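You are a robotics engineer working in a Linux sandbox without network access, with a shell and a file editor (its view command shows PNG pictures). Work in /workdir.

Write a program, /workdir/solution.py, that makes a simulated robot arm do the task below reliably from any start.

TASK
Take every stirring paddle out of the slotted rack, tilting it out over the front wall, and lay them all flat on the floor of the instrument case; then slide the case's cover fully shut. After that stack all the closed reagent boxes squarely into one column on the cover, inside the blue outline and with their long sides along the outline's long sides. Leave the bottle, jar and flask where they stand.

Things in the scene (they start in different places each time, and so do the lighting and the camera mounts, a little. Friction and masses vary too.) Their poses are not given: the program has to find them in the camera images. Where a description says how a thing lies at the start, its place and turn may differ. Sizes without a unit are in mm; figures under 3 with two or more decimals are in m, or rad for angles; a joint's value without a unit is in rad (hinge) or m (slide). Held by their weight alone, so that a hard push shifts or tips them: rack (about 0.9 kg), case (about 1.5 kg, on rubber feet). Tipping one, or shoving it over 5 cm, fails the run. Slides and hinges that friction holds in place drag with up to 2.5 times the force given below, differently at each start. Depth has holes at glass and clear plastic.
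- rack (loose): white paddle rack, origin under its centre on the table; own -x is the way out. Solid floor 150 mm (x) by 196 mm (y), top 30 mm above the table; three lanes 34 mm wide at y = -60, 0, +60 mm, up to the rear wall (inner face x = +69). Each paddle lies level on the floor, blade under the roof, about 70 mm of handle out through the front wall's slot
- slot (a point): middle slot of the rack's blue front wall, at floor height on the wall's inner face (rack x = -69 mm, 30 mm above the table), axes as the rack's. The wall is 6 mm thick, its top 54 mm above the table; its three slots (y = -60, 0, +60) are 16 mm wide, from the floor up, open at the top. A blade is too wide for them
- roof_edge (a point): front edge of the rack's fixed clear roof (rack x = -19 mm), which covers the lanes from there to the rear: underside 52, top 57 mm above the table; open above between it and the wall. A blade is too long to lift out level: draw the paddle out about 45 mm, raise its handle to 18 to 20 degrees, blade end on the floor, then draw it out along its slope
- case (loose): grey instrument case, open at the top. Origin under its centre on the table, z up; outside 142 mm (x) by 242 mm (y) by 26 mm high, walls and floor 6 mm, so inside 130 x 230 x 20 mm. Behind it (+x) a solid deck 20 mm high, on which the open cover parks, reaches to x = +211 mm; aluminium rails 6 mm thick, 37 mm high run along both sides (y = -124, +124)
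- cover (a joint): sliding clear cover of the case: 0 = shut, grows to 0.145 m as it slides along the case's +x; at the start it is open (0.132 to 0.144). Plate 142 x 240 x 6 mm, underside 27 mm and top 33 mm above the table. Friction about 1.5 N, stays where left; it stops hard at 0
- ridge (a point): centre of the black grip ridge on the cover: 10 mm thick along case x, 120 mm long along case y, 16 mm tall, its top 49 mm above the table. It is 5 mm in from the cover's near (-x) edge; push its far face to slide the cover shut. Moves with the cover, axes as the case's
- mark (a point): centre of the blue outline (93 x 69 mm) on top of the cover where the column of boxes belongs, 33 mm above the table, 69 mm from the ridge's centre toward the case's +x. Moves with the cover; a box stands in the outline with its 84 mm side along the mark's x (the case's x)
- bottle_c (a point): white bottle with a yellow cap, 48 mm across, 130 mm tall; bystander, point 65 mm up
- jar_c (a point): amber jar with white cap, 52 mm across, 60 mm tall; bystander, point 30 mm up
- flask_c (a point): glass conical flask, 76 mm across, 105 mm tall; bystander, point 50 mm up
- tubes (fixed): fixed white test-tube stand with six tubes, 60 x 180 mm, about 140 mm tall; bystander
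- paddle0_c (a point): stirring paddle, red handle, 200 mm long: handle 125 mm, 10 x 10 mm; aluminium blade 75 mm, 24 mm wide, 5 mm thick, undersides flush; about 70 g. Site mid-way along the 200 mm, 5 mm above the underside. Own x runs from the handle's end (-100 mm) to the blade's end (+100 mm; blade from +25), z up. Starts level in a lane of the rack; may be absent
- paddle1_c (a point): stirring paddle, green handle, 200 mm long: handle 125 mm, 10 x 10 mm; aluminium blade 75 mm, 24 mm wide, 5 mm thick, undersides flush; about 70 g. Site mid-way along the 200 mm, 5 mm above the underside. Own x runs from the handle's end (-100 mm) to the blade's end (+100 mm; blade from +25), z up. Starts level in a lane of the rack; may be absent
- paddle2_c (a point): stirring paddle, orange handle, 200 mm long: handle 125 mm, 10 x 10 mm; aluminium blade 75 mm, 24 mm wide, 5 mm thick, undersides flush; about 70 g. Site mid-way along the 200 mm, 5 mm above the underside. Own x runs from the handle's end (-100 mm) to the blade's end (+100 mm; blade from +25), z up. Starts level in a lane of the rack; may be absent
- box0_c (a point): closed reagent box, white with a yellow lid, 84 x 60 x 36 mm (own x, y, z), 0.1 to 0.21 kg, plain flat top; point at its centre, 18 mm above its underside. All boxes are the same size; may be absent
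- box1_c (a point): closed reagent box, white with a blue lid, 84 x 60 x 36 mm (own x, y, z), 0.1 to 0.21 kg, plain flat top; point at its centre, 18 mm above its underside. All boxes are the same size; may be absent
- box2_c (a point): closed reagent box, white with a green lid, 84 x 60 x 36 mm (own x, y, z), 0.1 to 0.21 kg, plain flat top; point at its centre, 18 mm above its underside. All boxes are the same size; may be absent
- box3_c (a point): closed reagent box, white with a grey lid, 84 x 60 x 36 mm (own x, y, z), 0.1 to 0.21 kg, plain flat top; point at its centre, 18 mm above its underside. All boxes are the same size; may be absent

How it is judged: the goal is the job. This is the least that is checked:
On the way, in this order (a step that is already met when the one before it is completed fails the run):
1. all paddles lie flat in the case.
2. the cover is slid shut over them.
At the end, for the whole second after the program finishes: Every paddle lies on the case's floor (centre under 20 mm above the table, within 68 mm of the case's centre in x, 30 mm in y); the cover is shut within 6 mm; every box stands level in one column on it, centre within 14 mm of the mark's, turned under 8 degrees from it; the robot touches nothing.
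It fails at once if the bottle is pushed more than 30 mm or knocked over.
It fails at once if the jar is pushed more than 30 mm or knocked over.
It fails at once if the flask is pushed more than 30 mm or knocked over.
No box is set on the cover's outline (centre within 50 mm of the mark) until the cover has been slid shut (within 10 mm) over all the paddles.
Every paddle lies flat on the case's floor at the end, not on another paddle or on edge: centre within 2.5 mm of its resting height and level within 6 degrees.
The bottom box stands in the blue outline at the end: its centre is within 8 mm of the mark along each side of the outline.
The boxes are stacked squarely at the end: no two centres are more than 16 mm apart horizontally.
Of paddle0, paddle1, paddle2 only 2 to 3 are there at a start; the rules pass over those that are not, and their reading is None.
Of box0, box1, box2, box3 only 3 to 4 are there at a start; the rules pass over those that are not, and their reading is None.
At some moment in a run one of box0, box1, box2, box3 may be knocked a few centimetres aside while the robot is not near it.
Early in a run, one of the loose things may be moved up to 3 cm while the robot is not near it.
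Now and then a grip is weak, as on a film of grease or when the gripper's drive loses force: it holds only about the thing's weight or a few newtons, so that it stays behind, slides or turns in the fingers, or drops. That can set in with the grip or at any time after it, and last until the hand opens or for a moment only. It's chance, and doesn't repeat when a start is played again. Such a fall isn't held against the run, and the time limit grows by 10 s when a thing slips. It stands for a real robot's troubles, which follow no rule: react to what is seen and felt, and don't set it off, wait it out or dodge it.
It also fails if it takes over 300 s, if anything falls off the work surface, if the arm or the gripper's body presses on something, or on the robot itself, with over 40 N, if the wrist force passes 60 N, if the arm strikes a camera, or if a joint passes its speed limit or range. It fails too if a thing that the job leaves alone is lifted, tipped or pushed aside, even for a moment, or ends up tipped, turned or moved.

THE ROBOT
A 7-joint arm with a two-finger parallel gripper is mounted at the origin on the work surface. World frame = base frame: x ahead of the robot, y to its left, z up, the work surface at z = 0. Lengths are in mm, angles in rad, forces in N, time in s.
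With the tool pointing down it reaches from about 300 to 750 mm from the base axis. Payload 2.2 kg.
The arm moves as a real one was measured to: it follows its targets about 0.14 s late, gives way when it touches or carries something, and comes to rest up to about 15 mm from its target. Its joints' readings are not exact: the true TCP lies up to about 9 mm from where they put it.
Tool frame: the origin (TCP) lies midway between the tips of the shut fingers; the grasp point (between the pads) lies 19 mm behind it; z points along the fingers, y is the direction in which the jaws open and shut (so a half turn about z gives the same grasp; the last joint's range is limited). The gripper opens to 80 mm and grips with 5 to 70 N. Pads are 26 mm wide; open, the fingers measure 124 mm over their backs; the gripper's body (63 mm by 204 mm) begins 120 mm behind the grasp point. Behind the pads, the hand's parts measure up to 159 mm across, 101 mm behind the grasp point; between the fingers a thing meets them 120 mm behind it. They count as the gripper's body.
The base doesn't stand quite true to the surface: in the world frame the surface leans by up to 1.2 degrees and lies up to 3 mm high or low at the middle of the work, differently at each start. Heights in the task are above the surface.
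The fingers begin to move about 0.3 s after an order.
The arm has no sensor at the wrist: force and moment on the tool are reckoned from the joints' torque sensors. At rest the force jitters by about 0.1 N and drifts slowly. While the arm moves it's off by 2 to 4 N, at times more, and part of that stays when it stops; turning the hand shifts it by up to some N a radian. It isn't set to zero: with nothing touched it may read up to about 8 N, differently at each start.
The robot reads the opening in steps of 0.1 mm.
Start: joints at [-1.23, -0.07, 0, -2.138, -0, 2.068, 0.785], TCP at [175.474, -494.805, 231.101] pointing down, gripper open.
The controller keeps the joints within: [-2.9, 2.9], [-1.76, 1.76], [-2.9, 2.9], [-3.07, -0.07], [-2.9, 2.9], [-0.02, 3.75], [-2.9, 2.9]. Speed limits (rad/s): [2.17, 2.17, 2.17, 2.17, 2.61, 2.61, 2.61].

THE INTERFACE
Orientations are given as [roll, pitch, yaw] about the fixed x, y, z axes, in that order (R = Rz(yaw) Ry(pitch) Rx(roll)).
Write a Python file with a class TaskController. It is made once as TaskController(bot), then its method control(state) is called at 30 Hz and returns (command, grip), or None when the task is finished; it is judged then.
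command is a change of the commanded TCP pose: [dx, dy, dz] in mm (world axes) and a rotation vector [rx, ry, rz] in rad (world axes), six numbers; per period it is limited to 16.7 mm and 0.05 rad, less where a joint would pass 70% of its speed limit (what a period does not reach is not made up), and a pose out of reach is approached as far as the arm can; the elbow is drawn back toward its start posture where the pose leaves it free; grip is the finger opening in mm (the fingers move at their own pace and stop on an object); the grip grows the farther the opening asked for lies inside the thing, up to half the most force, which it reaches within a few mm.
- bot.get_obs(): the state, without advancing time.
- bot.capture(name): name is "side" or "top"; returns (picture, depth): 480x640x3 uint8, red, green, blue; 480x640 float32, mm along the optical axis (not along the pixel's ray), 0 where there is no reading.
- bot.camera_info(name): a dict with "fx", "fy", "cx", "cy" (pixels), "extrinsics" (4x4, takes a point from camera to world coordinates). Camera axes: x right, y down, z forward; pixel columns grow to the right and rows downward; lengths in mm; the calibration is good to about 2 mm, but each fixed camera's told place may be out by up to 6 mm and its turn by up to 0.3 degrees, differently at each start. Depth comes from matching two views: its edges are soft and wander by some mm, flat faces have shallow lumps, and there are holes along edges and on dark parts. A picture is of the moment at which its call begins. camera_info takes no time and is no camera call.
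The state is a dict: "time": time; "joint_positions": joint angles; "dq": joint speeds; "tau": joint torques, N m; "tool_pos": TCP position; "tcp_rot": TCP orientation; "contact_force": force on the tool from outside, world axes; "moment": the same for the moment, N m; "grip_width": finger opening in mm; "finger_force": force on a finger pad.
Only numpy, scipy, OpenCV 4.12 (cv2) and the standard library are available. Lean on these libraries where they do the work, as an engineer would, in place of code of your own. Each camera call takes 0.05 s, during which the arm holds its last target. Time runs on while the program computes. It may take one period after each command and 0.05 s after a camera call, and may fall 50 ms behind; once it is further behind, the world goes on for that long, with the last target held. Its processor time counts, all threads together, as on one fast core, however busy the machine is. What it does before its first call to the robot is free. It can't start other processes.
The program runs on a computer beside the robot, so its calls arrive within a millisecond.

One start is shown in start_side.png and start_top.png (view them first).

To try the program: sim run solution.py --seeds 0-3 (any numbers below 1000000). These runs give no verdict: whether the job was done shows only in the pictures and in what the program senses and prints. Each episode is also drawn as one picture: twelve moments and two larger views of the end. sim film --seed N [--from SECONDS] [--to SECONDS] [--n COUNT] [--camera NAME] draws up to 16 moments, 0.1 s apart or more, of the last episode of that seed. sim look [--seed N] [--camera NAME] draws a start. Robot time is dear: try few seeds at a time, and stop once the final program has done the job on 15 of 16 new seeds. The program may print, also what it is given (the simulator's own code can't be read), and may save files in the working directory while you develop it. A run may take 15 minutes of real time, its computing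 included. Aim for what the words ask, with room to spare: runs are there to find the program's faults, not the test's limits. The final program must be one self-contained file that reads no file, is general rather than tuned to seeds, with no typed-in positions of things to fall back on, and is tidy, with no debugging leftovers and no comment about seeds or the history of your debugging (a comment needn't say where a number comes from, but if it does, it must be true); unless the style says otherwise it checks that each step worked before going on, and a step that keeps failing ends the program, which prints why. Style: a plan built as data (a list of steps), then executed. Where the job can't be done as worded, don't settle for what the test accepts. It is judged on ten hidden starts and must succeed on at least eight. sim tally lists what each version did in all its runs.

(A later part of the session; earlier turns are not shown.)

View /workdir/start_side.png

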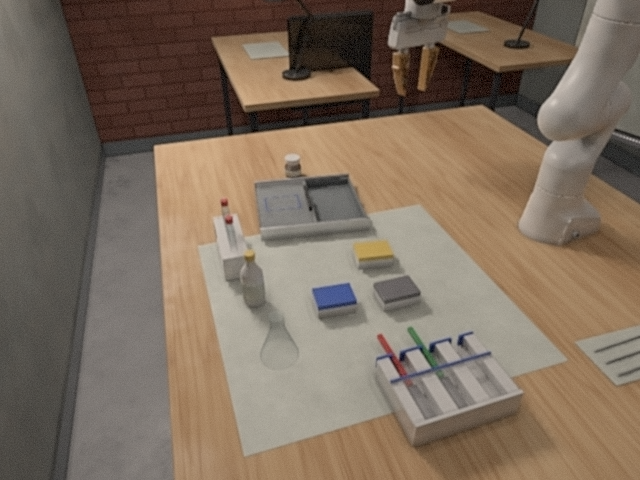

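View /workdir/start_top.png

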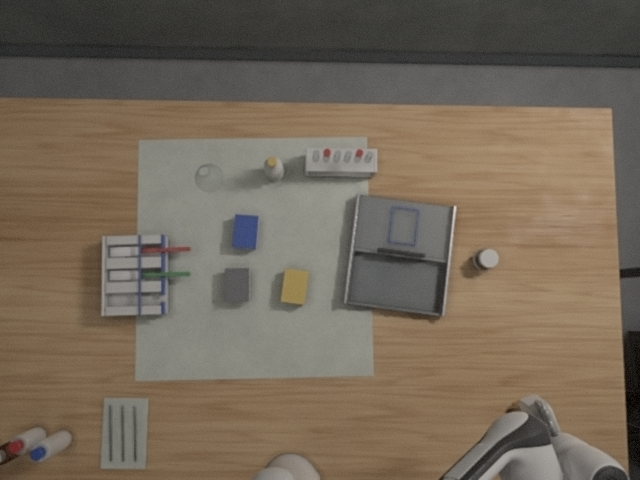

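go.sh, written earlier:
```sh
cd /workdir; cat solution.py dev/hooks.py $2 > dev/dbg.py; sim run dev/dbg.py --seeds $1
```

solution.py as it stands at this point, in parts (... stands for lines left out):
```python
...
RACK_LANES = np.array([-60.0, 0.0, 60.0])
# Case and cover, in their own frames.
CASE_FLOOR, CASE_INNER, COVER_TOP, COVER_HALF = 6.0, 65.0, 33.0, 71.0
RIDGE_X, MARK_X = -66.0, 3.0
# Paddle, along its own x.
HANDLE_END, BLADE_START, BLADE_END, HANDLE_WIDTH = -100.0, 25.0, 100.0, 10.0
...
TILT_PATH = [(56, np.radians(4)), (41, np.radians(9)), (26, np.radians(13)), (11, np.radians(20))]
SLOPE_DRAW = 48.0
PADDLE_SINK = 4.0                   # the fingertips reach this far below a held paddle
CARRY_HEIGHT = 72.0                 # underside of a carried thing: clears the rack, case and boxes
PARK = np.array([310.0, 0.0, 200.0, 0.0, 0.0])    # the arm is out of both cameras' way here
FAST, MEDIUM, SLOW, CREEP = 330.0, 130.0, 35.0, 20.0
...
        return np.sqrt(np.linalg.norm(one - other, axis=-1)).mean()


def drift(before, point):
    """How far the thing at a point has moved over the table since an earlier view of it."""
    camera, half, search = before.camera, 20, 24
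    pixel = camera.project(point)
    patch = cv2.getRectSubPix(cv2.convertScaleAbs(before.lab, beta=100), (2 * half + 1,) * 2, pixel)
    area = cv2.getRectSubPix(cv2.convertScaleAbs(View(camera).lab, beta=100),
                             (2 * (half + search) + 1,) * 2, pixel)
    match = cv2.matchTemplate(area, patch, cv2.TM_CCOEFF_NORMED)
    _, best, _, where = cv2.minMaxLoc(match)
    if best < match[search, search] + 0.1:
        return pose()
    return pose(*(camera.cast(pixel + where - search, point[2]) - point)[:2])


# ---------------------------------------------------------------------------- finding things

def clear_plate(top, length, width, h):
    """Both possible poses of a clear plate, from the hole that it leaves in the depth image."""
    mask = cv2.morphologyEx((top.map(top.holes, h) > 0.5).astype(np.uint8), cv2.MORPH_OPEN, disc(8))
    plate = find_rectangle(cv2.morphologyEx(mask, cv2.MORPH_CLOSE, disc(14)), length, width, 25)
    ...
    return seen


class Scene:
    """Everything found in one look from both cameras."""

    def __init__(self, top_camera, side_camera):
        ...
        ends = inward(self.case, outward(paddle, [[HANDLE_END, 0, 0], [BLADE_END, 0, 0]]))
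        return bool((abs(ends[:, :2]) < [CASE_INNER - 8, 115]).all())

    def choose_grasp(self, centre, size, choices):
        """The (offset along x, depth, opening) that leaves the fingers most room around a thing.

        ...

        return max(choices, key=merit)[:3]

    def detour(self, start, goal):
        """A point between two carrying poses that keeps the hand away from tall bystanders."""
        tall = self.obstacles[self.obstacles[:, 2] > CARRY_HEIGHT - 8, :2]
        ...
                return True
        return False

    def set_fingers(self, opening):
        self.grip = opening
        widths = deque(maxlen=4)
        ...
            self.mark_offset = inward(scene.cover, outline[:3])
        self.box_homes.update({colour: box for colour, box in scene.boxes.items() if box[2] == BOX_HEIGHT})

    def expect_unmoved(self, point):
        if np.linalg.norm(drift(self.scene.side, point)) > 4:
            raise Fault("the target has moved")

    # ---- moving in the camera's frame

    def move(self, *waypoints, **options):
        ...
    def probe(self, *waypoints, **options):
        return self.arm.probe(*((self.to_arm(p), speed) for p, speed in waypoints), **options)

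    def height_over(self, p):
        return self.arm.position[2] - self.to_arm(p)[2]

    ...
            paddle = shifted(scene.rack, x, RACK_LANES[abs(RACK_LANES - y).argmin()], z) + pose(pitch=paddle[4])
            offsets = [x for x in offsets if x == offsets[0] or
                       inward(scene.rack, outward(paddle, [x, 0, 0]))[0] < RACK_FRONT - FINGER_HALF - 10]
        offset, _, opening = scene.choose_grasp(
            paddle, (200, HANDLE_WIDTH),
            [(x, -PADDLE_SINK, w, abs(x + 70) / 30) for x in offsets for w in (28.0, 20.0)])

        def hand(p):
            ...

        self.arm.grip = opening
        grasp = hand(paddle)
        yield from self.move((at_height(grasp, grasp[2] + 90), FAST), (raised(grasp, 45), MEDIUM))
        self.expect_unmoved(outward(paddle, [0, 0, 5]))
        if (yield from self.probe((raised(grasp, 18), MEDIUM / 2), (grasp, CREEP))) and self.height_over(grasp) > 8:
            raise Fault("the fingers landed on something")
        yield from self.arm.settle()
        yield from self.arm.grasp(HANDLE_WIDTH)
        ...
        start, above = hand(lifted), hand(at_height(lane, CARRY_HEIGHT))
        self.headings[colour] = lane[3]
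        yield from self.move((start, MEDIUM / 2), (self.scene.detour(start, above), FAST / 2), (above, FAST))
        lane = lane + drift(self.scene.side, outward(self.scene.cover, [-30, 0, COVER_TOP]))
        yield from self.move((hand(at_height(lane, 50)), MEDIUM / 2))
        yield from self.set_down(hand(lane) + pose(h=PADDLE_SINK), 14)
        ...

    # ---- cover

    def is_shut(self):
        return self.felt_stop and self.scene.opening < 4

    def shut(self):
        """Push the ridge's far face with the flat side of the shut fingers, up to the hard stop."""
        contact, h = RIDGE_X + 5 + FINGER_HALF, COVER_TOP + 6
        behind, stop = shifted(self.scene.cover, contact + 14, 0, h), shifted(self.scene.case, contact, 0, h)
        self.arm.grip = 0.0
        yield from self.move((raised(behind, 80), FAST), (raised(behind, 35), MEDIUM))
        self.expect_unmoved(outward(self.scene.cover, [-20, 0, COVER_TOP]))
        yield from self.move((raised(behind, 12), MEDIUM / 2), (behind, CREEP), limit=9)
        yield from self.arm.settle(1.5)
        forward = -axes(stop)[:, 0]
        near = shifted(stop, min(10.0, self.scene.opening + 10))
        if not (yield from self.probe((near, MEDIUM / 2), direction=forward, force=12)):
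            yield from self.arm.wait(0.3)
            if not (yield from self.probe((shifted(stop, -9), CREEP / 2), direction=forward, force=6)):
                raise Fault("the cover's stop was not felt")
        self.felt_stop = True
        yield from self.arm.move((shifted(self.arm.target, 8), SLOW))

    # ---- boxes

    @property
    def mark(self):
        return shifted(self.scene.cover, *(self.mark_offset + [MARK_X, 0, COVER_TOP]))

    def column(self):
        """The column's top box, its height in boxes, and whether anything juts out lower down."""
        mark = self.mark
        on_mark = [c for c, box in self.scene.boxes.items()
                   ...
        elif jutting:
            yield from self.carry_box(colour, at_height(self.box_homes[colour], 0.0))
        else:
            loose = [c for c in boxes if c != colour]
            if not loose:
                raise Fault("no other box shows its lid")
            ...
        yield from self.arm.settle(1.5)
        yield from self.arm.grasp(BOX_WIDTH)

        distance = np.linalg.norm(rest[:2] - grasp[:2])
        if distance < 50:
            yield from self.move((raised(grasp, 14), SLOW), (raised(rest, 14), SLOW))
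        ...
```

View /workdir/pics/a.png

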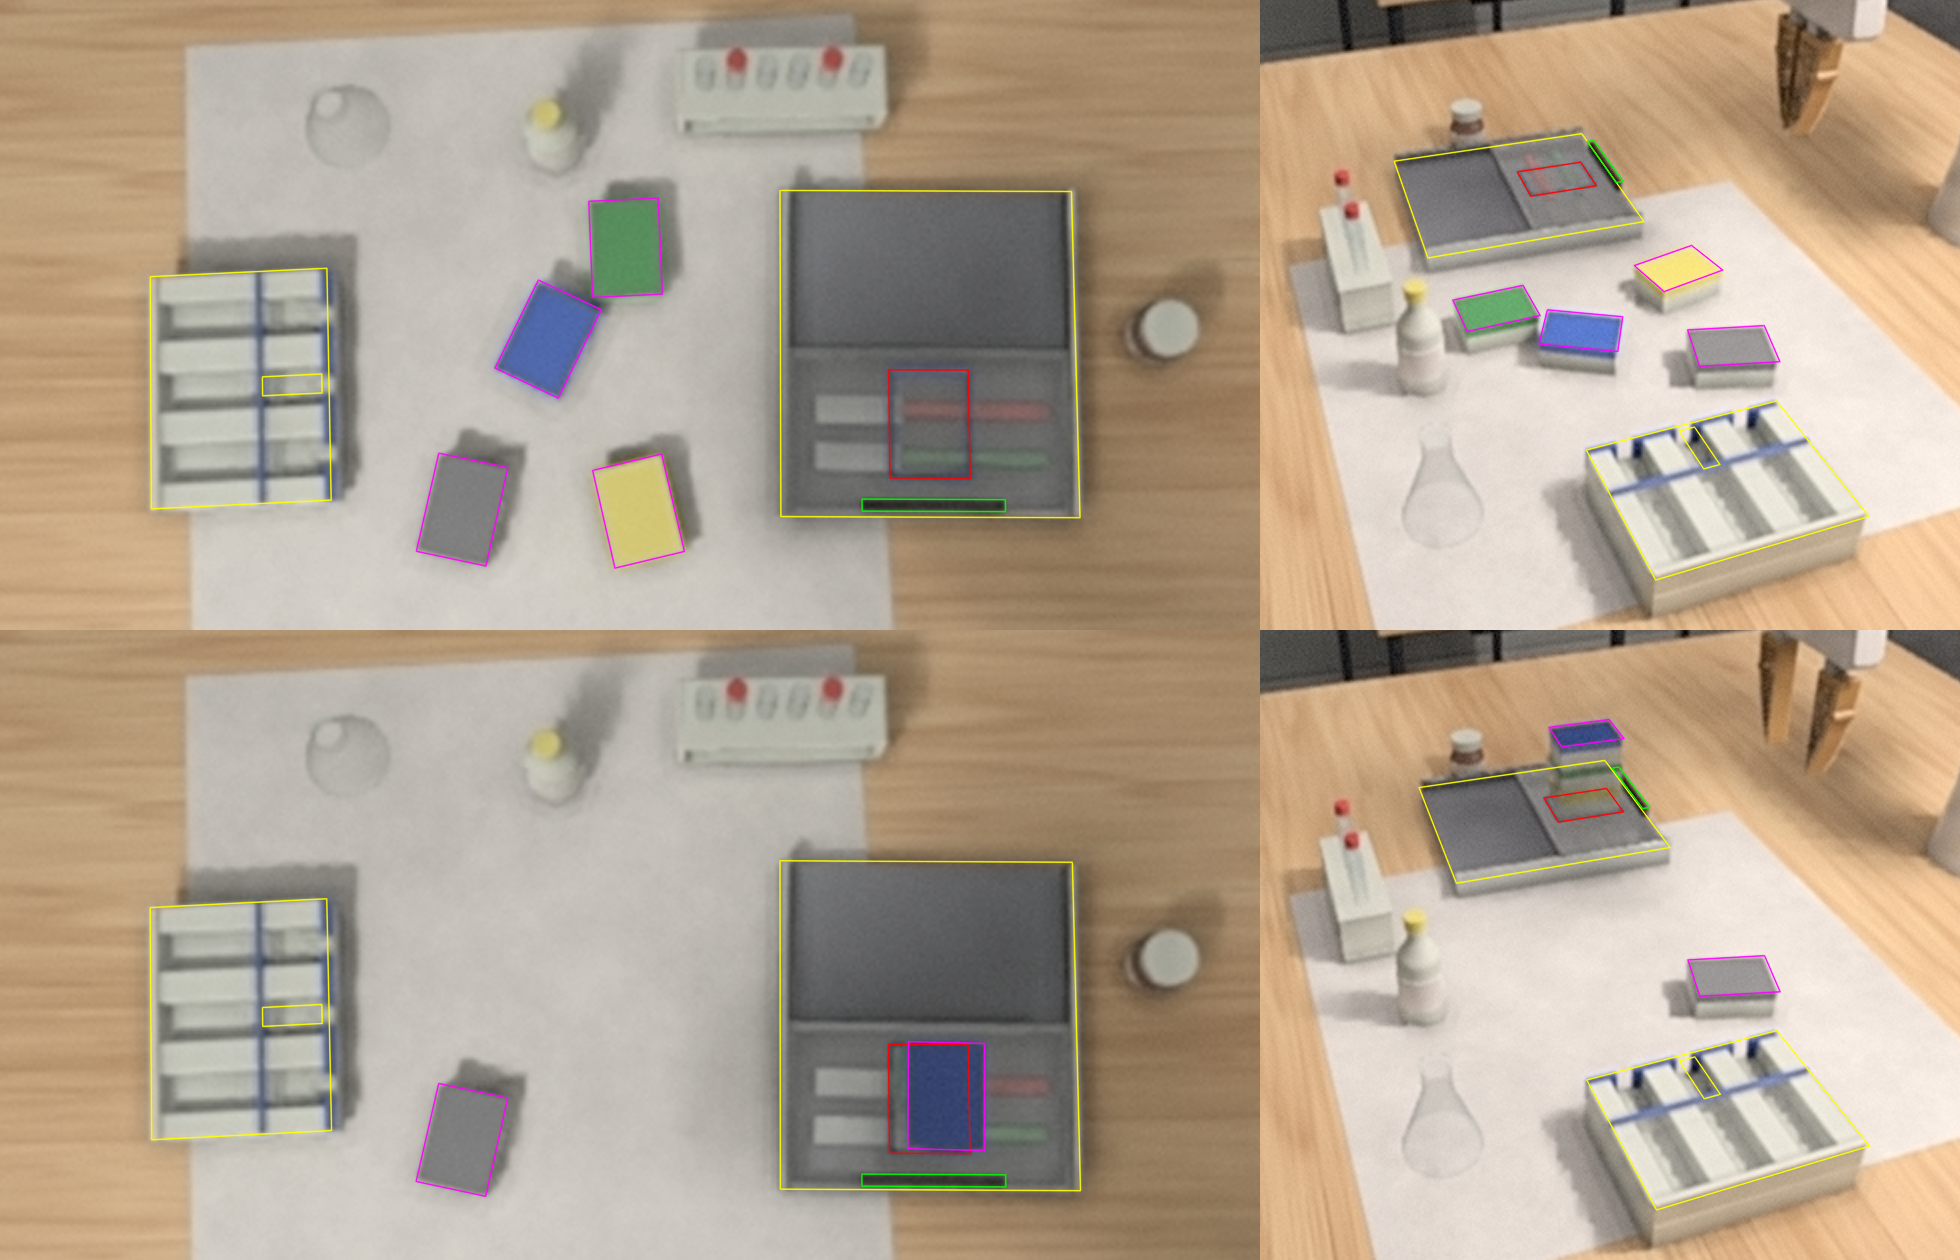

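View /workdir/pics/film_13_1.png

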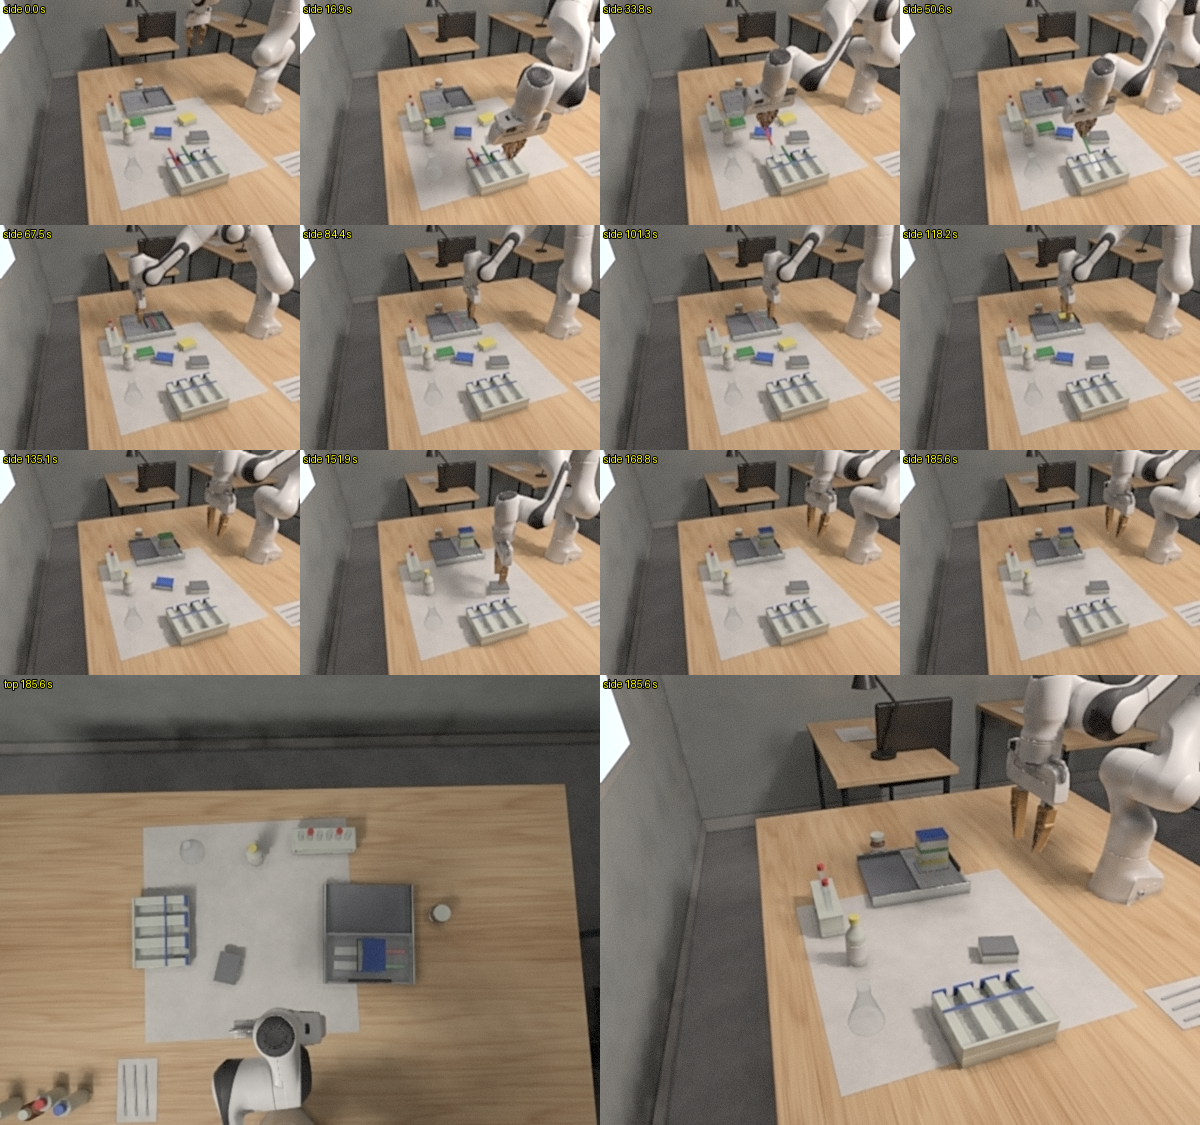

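```bash
cd /workdir; python3 - <<'E'
s=open('solution.py').read()
def rep(a,b,n=1):
    global s
    assert s.count(a)>=1,a
    s=s.replace(a,b)
def between(a,b,new):
    global s
    i=s.index(a); j=s.index(b,i); s=s[:i]+new+s[j:]
rep("RIDGE_X, MARK_X = -66.0, 3.0","RIDGE_X, MARK_X = -61.0, 8.0")
between('def drift(before','# -------','''def drift(before, point):
    """How far the thing at a point has moved over the table since an earlier view of it."""
    camera, half, search = before.camera, 20, 24
    pixel = camera.project(point)

    def detail(view, radius):
        """The picture around the point, without the soft shadows of the arm."""
        patch = cv2.merge([cv2.getRectSubPix(c, (2 * radius + 21,) * 2, pixel) for c in cv2.split(view.lab)])
        return (cv2.GaussianBlur(patch, (0, 0), 0.8) - cv2.GaussianBlur(patch, (0, 0), 3))[10:-10, 10:-10]

    match = cv2.matchTemplate(detail(View(camera), half + search), detail(before, half), cv2.TM_CCOEFF_NORMED)
    _, best, _, where = cv2.minMaxLoc(match)
    if best < max(0.6, match[search, search] + 0.15):
        return pose()
    return pose(*(camera.cast(pixel + where - search, point[2]) - point)[:2])


''')
between('    def choose_grasp(','    def detour','''    def around(self, centre, size):
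        """The obstacles near a thing, in the frame of its underside, without the thing itself."""
        points = inward(centre, self.obstacles)
        foreign = (abs(points[:, :2]) > np.array(size) / 2 + 7).any(1)
        return points[foreign & (abs(points[:, :2]) < 170).all(1)]

''')
rep('''class Scene:
''','''def choose_grasp(obstacles, width, choices):
    """The grasp that leaves the fingers most room around a thing, and that room.

    Each choice is (offset along the thing, height of the tips, opening, cost in mm of room).
    """
    x, y, z = obstacles.T

    def room(offset, tip, opening):
        gaps = np.max([abs(x - offset) - FINGER_HALF - 2, tip - z,
                       abs(y) - opening / 2 - np.interp(z - tip, *FINGER_TAPER)], 0)
        return min(gaps.min(initial=np.inf), (opening - width) / 2, 8.0)

    best = max(choices, key=lambda choice: room(*choice[:3]) - choice[3])[:3]
    return best, room(*best)


class Scene:
''')
rep('''        offset, _, opening = scene.choose_grasp(
            paddle, (200, HANDLE_WIDTH),
''','''        (offset, _, opening), _ = choose_grasp(
            scene.around(paddle, (200, HANDLE_WIDTH)), HANDLE_WIDTH,
''')
rep('''        yield from self.move((at_height(grasp, grasp[2] + 90), FAST), (raised(grasp, 45), MEDIUM))
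        self.expect_unmoved(outward(paddle, [0, 0, 5]))
        if (yield from self.probe((raised(grasp, 18), MEDIUM / 2), (grasp, CREEP))) and self.height_over(grasp) > 8:
''','''        yield from self.approach(grasp, outward(paddle, [-20, 0, 5]))
        if (yield from self.probe((raised(grasp, 18), MEDIUM / 2), (grasp, CREEP))) and self.height_over(grasp) > 8:
''')
between('    def expect_unmoved','    # ---- moving','''    def drift(self, point):
        """How far a thing has moved since the last look. A step that keeps failing does without."""
        return drift(self.scene.side, point) if self.attempt < 2 else pose()

''')
rep('''    def height_over(''','''    def approach(self, hand, point):
        """Come down to 45 mm above a pose of the hand, unless the thing at the point has moved."""
        yield from self.move((raised(hand, 135), FAST))
        if np.linalg.norm(self.drift(point)) > 4:
            raise Fault("the target has moved")
        yield from self.move((raised(hand, 45), 1.5 * MEDIUM))

    def height_over(''')
rep("lane = lane + drift(self.scene.side, outward(","lane = lane + self.drift(outward(")
between('    def is_shut','    # ---- boxes','''    def is_shut(self):
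        return self.cover_pushed and self.scene.opening < 3.5

    def shut(self):
        """Push the ridge's far face with the flat side of the shut fingers, up to the hard stop.

        The case slides under little more force than its cover, so the push ends as soon as the pads
        feel more than the cover's drag, and a few mm past the stop at the latest.
        """
        contact, h = RIDGE_X + 5 + FINGER_HALF, COVER_TOP + 6
        behind, stop = shifted(self.scene.cover, contact + 16, 0, h), shifted(self.scene.case, contact, 0, h)
        self.arm.grip = 0.0
        yield from self.approach(behind, outward(self.scene.cover, [-20, 0, COVER_TOP]))
        yield from self.move((raised(behind, 12), MEDIUM / 2), (behind, CREEP), limit=9)
        yield from self.arm.settle(1.5)
        self.cover_pushed, drag = True, []
        near = shifted(stop, 15)
        for self.arm.target in self.arm.path([(self.to_arm(near), 60.0), (self.to_arm(shifted(stop, -4)), 12.0)]):
            yield from self.arm.tick()
            left = inward(self.to_arm(stop), self.arm.position)[0]
            felt = self.arm.state["finger_force"]
            if 20 < left < self.scene.opening - 15:
                drag.append(felt)
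            if felt > 10 or (drag and left < 12 and felt > np.median(drag) + 0.8):
                break
        self.arm.halt()
        yield from self.arm.move((shifted(self.arm.target, 10), SLOW))

''')
rep("felt_stop","cover_pushed")
between("            loose = [c for c in boxes","        distance = np.linalg.norm(rest",'''            loose = {c: self.box_grasp(c)[1] for c in boxes if c != colour}
            if not loose:
                raise Fault("no other box shows its lid")
            best = max(loose, key=lambda c: min(loose[c], 5) - np.linalg.norm(boxes[c][:2] - mark[:2]) / 200)
            if loose[best] < 1 and self.attempt % 3 != 2:
                yield from self.drag_free(best)
            else:
                yield from self.carry_box(best, raised(mark, levels * BOX_HEIGHT))

    def around_box(self, colour):
        return self.scene.around(raised(self.scene.boxes[colour], -BOX_HEIGHT), (BOX_LENGTH, BOX_WIDTH))

    def box_grasp(self, colour):
        return choose_grasp(self.around_box(colour), BOX_WIDTH, BOX_GRASPS)

    def drag_free(self, colour):
        """Press on the lid of a box that has no room for the fingers, and slide it to where there is."""
        lid, obstacles = self.scene.boxes[colour], self.around_box(colour)

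        def merit(shift):
            points = obstacles - shift
            gap = (abs(points[:, :2]) - [BOX_LENGTH / 2, BOX_WIDTH / 2]).max(1).min(initial=np.inf)
            return min(gap, 12) + choose_grasp(points, BOX_WIDTH, BOX_GRASPS[:3])[1] - np.linalg.norm(shift) / 20

        shift = max(([r * np.cos(a), r * np.sin(a), 0] for r in (30, 50) for a in np.arange(8) * np.pi / 4), key=merit)
        self.arm.grip = 30.0
        yield from self.approach(lid, lid[:3])
        yield from self.set_down(lid, 12)
        yield from self.arm.drag(self.to_arm(shifted(lid, *shift)))

    def carry_box(self, colour, place):
        """Move a box so that its underside comes to the given pose."""
        scene = self.scene
        (offset, tip, opening), _ = self.box_grasp(colour)
        grasp = shifted(scene.boxes[colour], offset, 0, tip - BOX_HEIGHT)
        rest = shifted(place, offset, 0, tip)
        self.arm.grip = opening
        yield from self.approach(grasp, scene.boxes[colour][:3])
        if (yield from self.probe((grasp, SLOW))):
            raise Fault("the fingers landed on something")
        yield from self.arm.settle(1.5)
        yield from self.arm.grasp(BOX_WIDTH)

''')
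rep('''    def set_fingers(''','''    def drag(self, goal, press=3.5):
        """Slide over to the goal while the pads press down with a steady force."""
        for p in self.path([(self.target, SLOW)] * 2 + [(at_height(goal, self.target[2]), CREEP)]):
            self.target = at_height(p, self.position[2] + np.clip(self.state["finger_force"] - press, -2, 2))
            yield from self.tick()
        self.halt()

    def set_fingers(''')
rep("[(self.target, SLOW)] * 2 + [(at_height(goal, self.target[2]), CREEP)]","[(at_height(goal, self.target[2]), CREEP)]")
rep('''CARRY_HEIGHT = 72.0 ''','''# Ways to grasp a box: (offset along it, height of the tips, opening, cost).
BOX_GRASPS = [(x, z, w, abs(x) / 8 + (z - 10) / 8)
              for x in (0, -12, 12, -24, 24) for z in (10, 16, 21) for w in (78.0, 73.0, 68.0)]
CARRY_HEIGHT = 72.0 ''')
open('solution.py','w').write(s)
h=open('dev/hooks.py').read().replace("felt_stop","cover_pushed")
i=h.index("_cg=Scene");j=h.index("_sd=Job")
h=h[:i]+'''_cb=Job.carry_box
def _cb2(j,c,p):
    print('   carry',c,j.box_grasp(c)); yield from _cb(j,c,p)
Job.carry_box=_cb2
_df=Job.drag_free
def _df2(j,c):
    print('   drag',c,j.box_grasp(c)); yield from _df(j,c)
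Job.drag_free=_df2
'''+h[j:]
open('dev/hooks.py','w').write(h)
E
cat > dev/t_drag.py <<'E'
_st=Job.stack
def _st2(j):
    if not hasattr(j,'dragged'):
        j.dragged=1; yield from j.drag_free(list(j.scene.boxes)[0])
    else: yield from _st(j)
Job.stack=_st2
E
python3 dev/off.py | grep -o 'open [0-9.]*' | xargs; sh dev/go.sh 1-2 dev/t_drag.py
```

```text
open 136.5 open 137.25 open 135.0 open 139.5 open 139.5 open 131.25 open 138.75 open 140.25
seed 1: ran (160.36 s, 1.96 s of it while the program computed)
  peaks (forces smoothed over 0.04 s; joint_speed as a share of its limit): {'wrist_N': 10.23, 'joint_speed': 0.76}
  printed:
       look 0.3 open 133.5 case [ 516.1 -229.3   -1.7] rack [542.9 353.   91.7] red:rack59/-0 green:rack66/-0
      10.9 s  calibrate at the case: done
       look 22.5 open 136.5 case [ 513.2 -229.7   -1.5] rack [542.9 353.1  91.7] red:rack59/-0 green:rack65/-0
      22.5 s  calibrate at the rack: done
       slide -4.0
       slide -5.0
       set_down dh 0.2 exy [ 0.9 -0.4] w 7.6 ff 41.0
       look 43.0 open 138.0 case [ 511.6 -229.8   -1.5] rack [543.2 353.1  91.8] red:[-1.6  0.4  0.   0.3 -0. ] green:rack65/-0
      43.0 s  stow the red paddle: done
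       slide -6.0
       slide -5.0
       set_down dh -0.3 exy [ 1.1 -0.1] w 7.6 ff 41.3
       look 64.8 open 136.5 case [ 513.3 -229.4   -1.6] rack [543.5 353.2  91.6] red:[-2.3  2.1  0.   0.5 -0. ] green:[-2.6  2.3  0.   0.5 -0. ]
      64.8 s  stow the green paddle: done
       look 77.8 open -1.5 case [ 513.3 -229.7   -1.5] rack [543.3 353.   91.8] yellow:[434.  20.  36.] blue:[581.  95.  36.] green:[659.  27.  36.] grey:[438. 168.  36.] (None, 0, False)
      77.8 s  shut the cover: done
       drag yellow ((0, 10, 78.0), 8.0)
       set_down dh -1.3 exy [ 0.5 -0.2] w 30.0 ff 5.9
       look 86.5 open -0.8 case [ 512.6 -229.6   -1.4] rack [543.3 352.9  91.8] yellow:[462.  26.  36.] blue:[581.  95.  36.] green:[660.  27.  36.] grey:[438. 168.  36.] (None, 0, False)
       carry yellow ((0, 10, 78.0), 8.0)
       set_down dh 0.8 exy [-0.3  0.4] w 58.1 ff 35.0
       look 101.7 open -1.5 case [ 513.4 -229.6   -1.5] rack [543.3 353.1  91.8] yellow:[-1.6  1.7 35.7  0.1] blue:[582.  95.  36.] green:[659.  28.  36.] grey:[438. 168.  36.] ('yellow', 1, np.False_)
     101.7 s  stack box 1: done
       carry green ((0, 10, 78.0), 8.0)
       set_down dh -1.1 exy [-0.4  0.4] w 58.1 ff 35.0
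       look 115.8 open -0.8 case [ 512.7 -229.6   -1.5] rack [543.4 353.   91.8] blue:[581.  95.  36.] green:[-3.4  0.5 72.  -0.4] grey:[438. 168.  36.] ('green', 2, np.False_)
     115.8 s  stack box 2: done
       carry blue ((24, 10, 78.0), 8.0)
       set_down dh -0.9 exy [0.7 0.2] w 58.1 ff 35.0
       look 130.1 open -0.8 case [ 512.6 -229.6   -1.5] rack [543.4 353.2  91.7] blue:[  0.6   0.6 108.   -0.7] grey:[438. 168.  36.] ('blue', 3, np.False_)
     130.1 s  stack box 3: done
       carry grey ((0, 10, 78.0), 8.0)
       set_down dh 0.1 exy [-0.7  0. ] w 58.0 ff 35.0
       look 145.3 open -0.8 case [ 512.7 -229.6   -1.5] rack [543.4 353.1  91.8] (None, 0, False)
     145.3 s  stack box 4: no other box shows its lid
       look 147.5 open -0.8 case [ 512.6 -229.6   -1.5] rack [543.3 353.2  91.7] (None, 0, False)
     147.5 s  stack box 4: no other box shows its lid
       look 149.8 open -0.8 case [ 512.6 -229.6   -1.5] rack [543.4 353.1  91.8] (None, 0, False)
     149.8 s  stack box 4: no other box shows its lid
       look 152.0 open -0.8 case [ 512.6 -229.6   -1.6] rack [543.4 353.1  91.7] (None, 0, False)
     152.0 s  stack box 4: no other box shows its lid
       look 154.2 open -0.8 case [ 512.6 -229.6   -1.5] rack [543.4 353.1  91.8] (None, 0, False)
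     154.2 s  stack box 4: no other box shows its lid
       look 156.5 open -1.5 case [ 513.3 -229.7   -1.5] rack [543.3 353.   91.8] (None, 0, False)
     156.5 s  stack box 4: no other box shows its lid
       look 158.7 open 0.0 case [ 511.9 -229.6   -1.6] rack [543.2 353.   91.9] (None, 0, False)
     158.7 s  giving up: 'stack box 4' failed 7 times, last because no other box shows its lid
    anchors {'case': (array([ 510.1, -173. ,   58.1]), array([  3.2, -16.1,   6.7])), 'rack': (array([506. , 358.7,  87. ]), array([ 10.1, -16.1,   4.3]))}
    min finger force while holding 34.972462579607964 q range [-1.2 -0.8 -0.3 -2.8 -0.4  1.3 -1.6] [ 0.7  0.6  0.3 -1.4  0.5  2.6  1.4]
    id 43791
seed 2: ran (47.15 s, 0.97 s of it while the program computed)
  peaks (forces smoothed over 0.04 s; joint_speed as a share of its limit): {'wrist_N': 7.53, 'joint_speed': 0.49}
  printed:
       look 0.3 open 135.0 case [ 508.1 -204.3   -7.7] rack [494.9 329.6  74.5] red:rack63/-0 green:rack63/-0
      11.0 s  calibrate at the case: done
      15.8 s  calibrate at the rack: the fingertips cannot be made out
       look 19.6 open 135.0 case [ 508.  -204.2   -7.8] rack [495.  329.3  74.7] red:rack64/-0 green:rack63/-0
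      24.4 s  calibrate at the rack: the fingertips cannot be made out
       look 28.2 open 135.0 case [ 508.1 -204.2   -7.8] rack [495.5 329.3  74.3] red:rack64/-0 green:rack63/-0
      33.0 s  calibrate at the rack: the fingertips cannot be made out
       look 36.8 open 135.0 case [ 508.  -204.2   -7.7] rack [495.  329.3  74.4] red:rack64/-0 green:rack63/-0
      41.6 s  calibrate at the rack: the fingertips cannot be made out
       look 45.4 open 134.2 case [ 508.8 -204.2   -7.8] rack [494.8 329.5  74.5] red:rack64/-0 green:rack64/-0
      45.4 s  giving up: 'calibrate at the rack' failed 4 times, last because the fingertips cannot be made out
    anchors {'case': (array([ 517.2, -156.4,   65.8]), array([-7.6, -6.9, -0.7]))}
    id 41824
seed 1 drawn, picture: /workdir/pics/film_15_1.png
seed 2 drawn, picture: /workdir/pics/film_15_2.png
2 run
```

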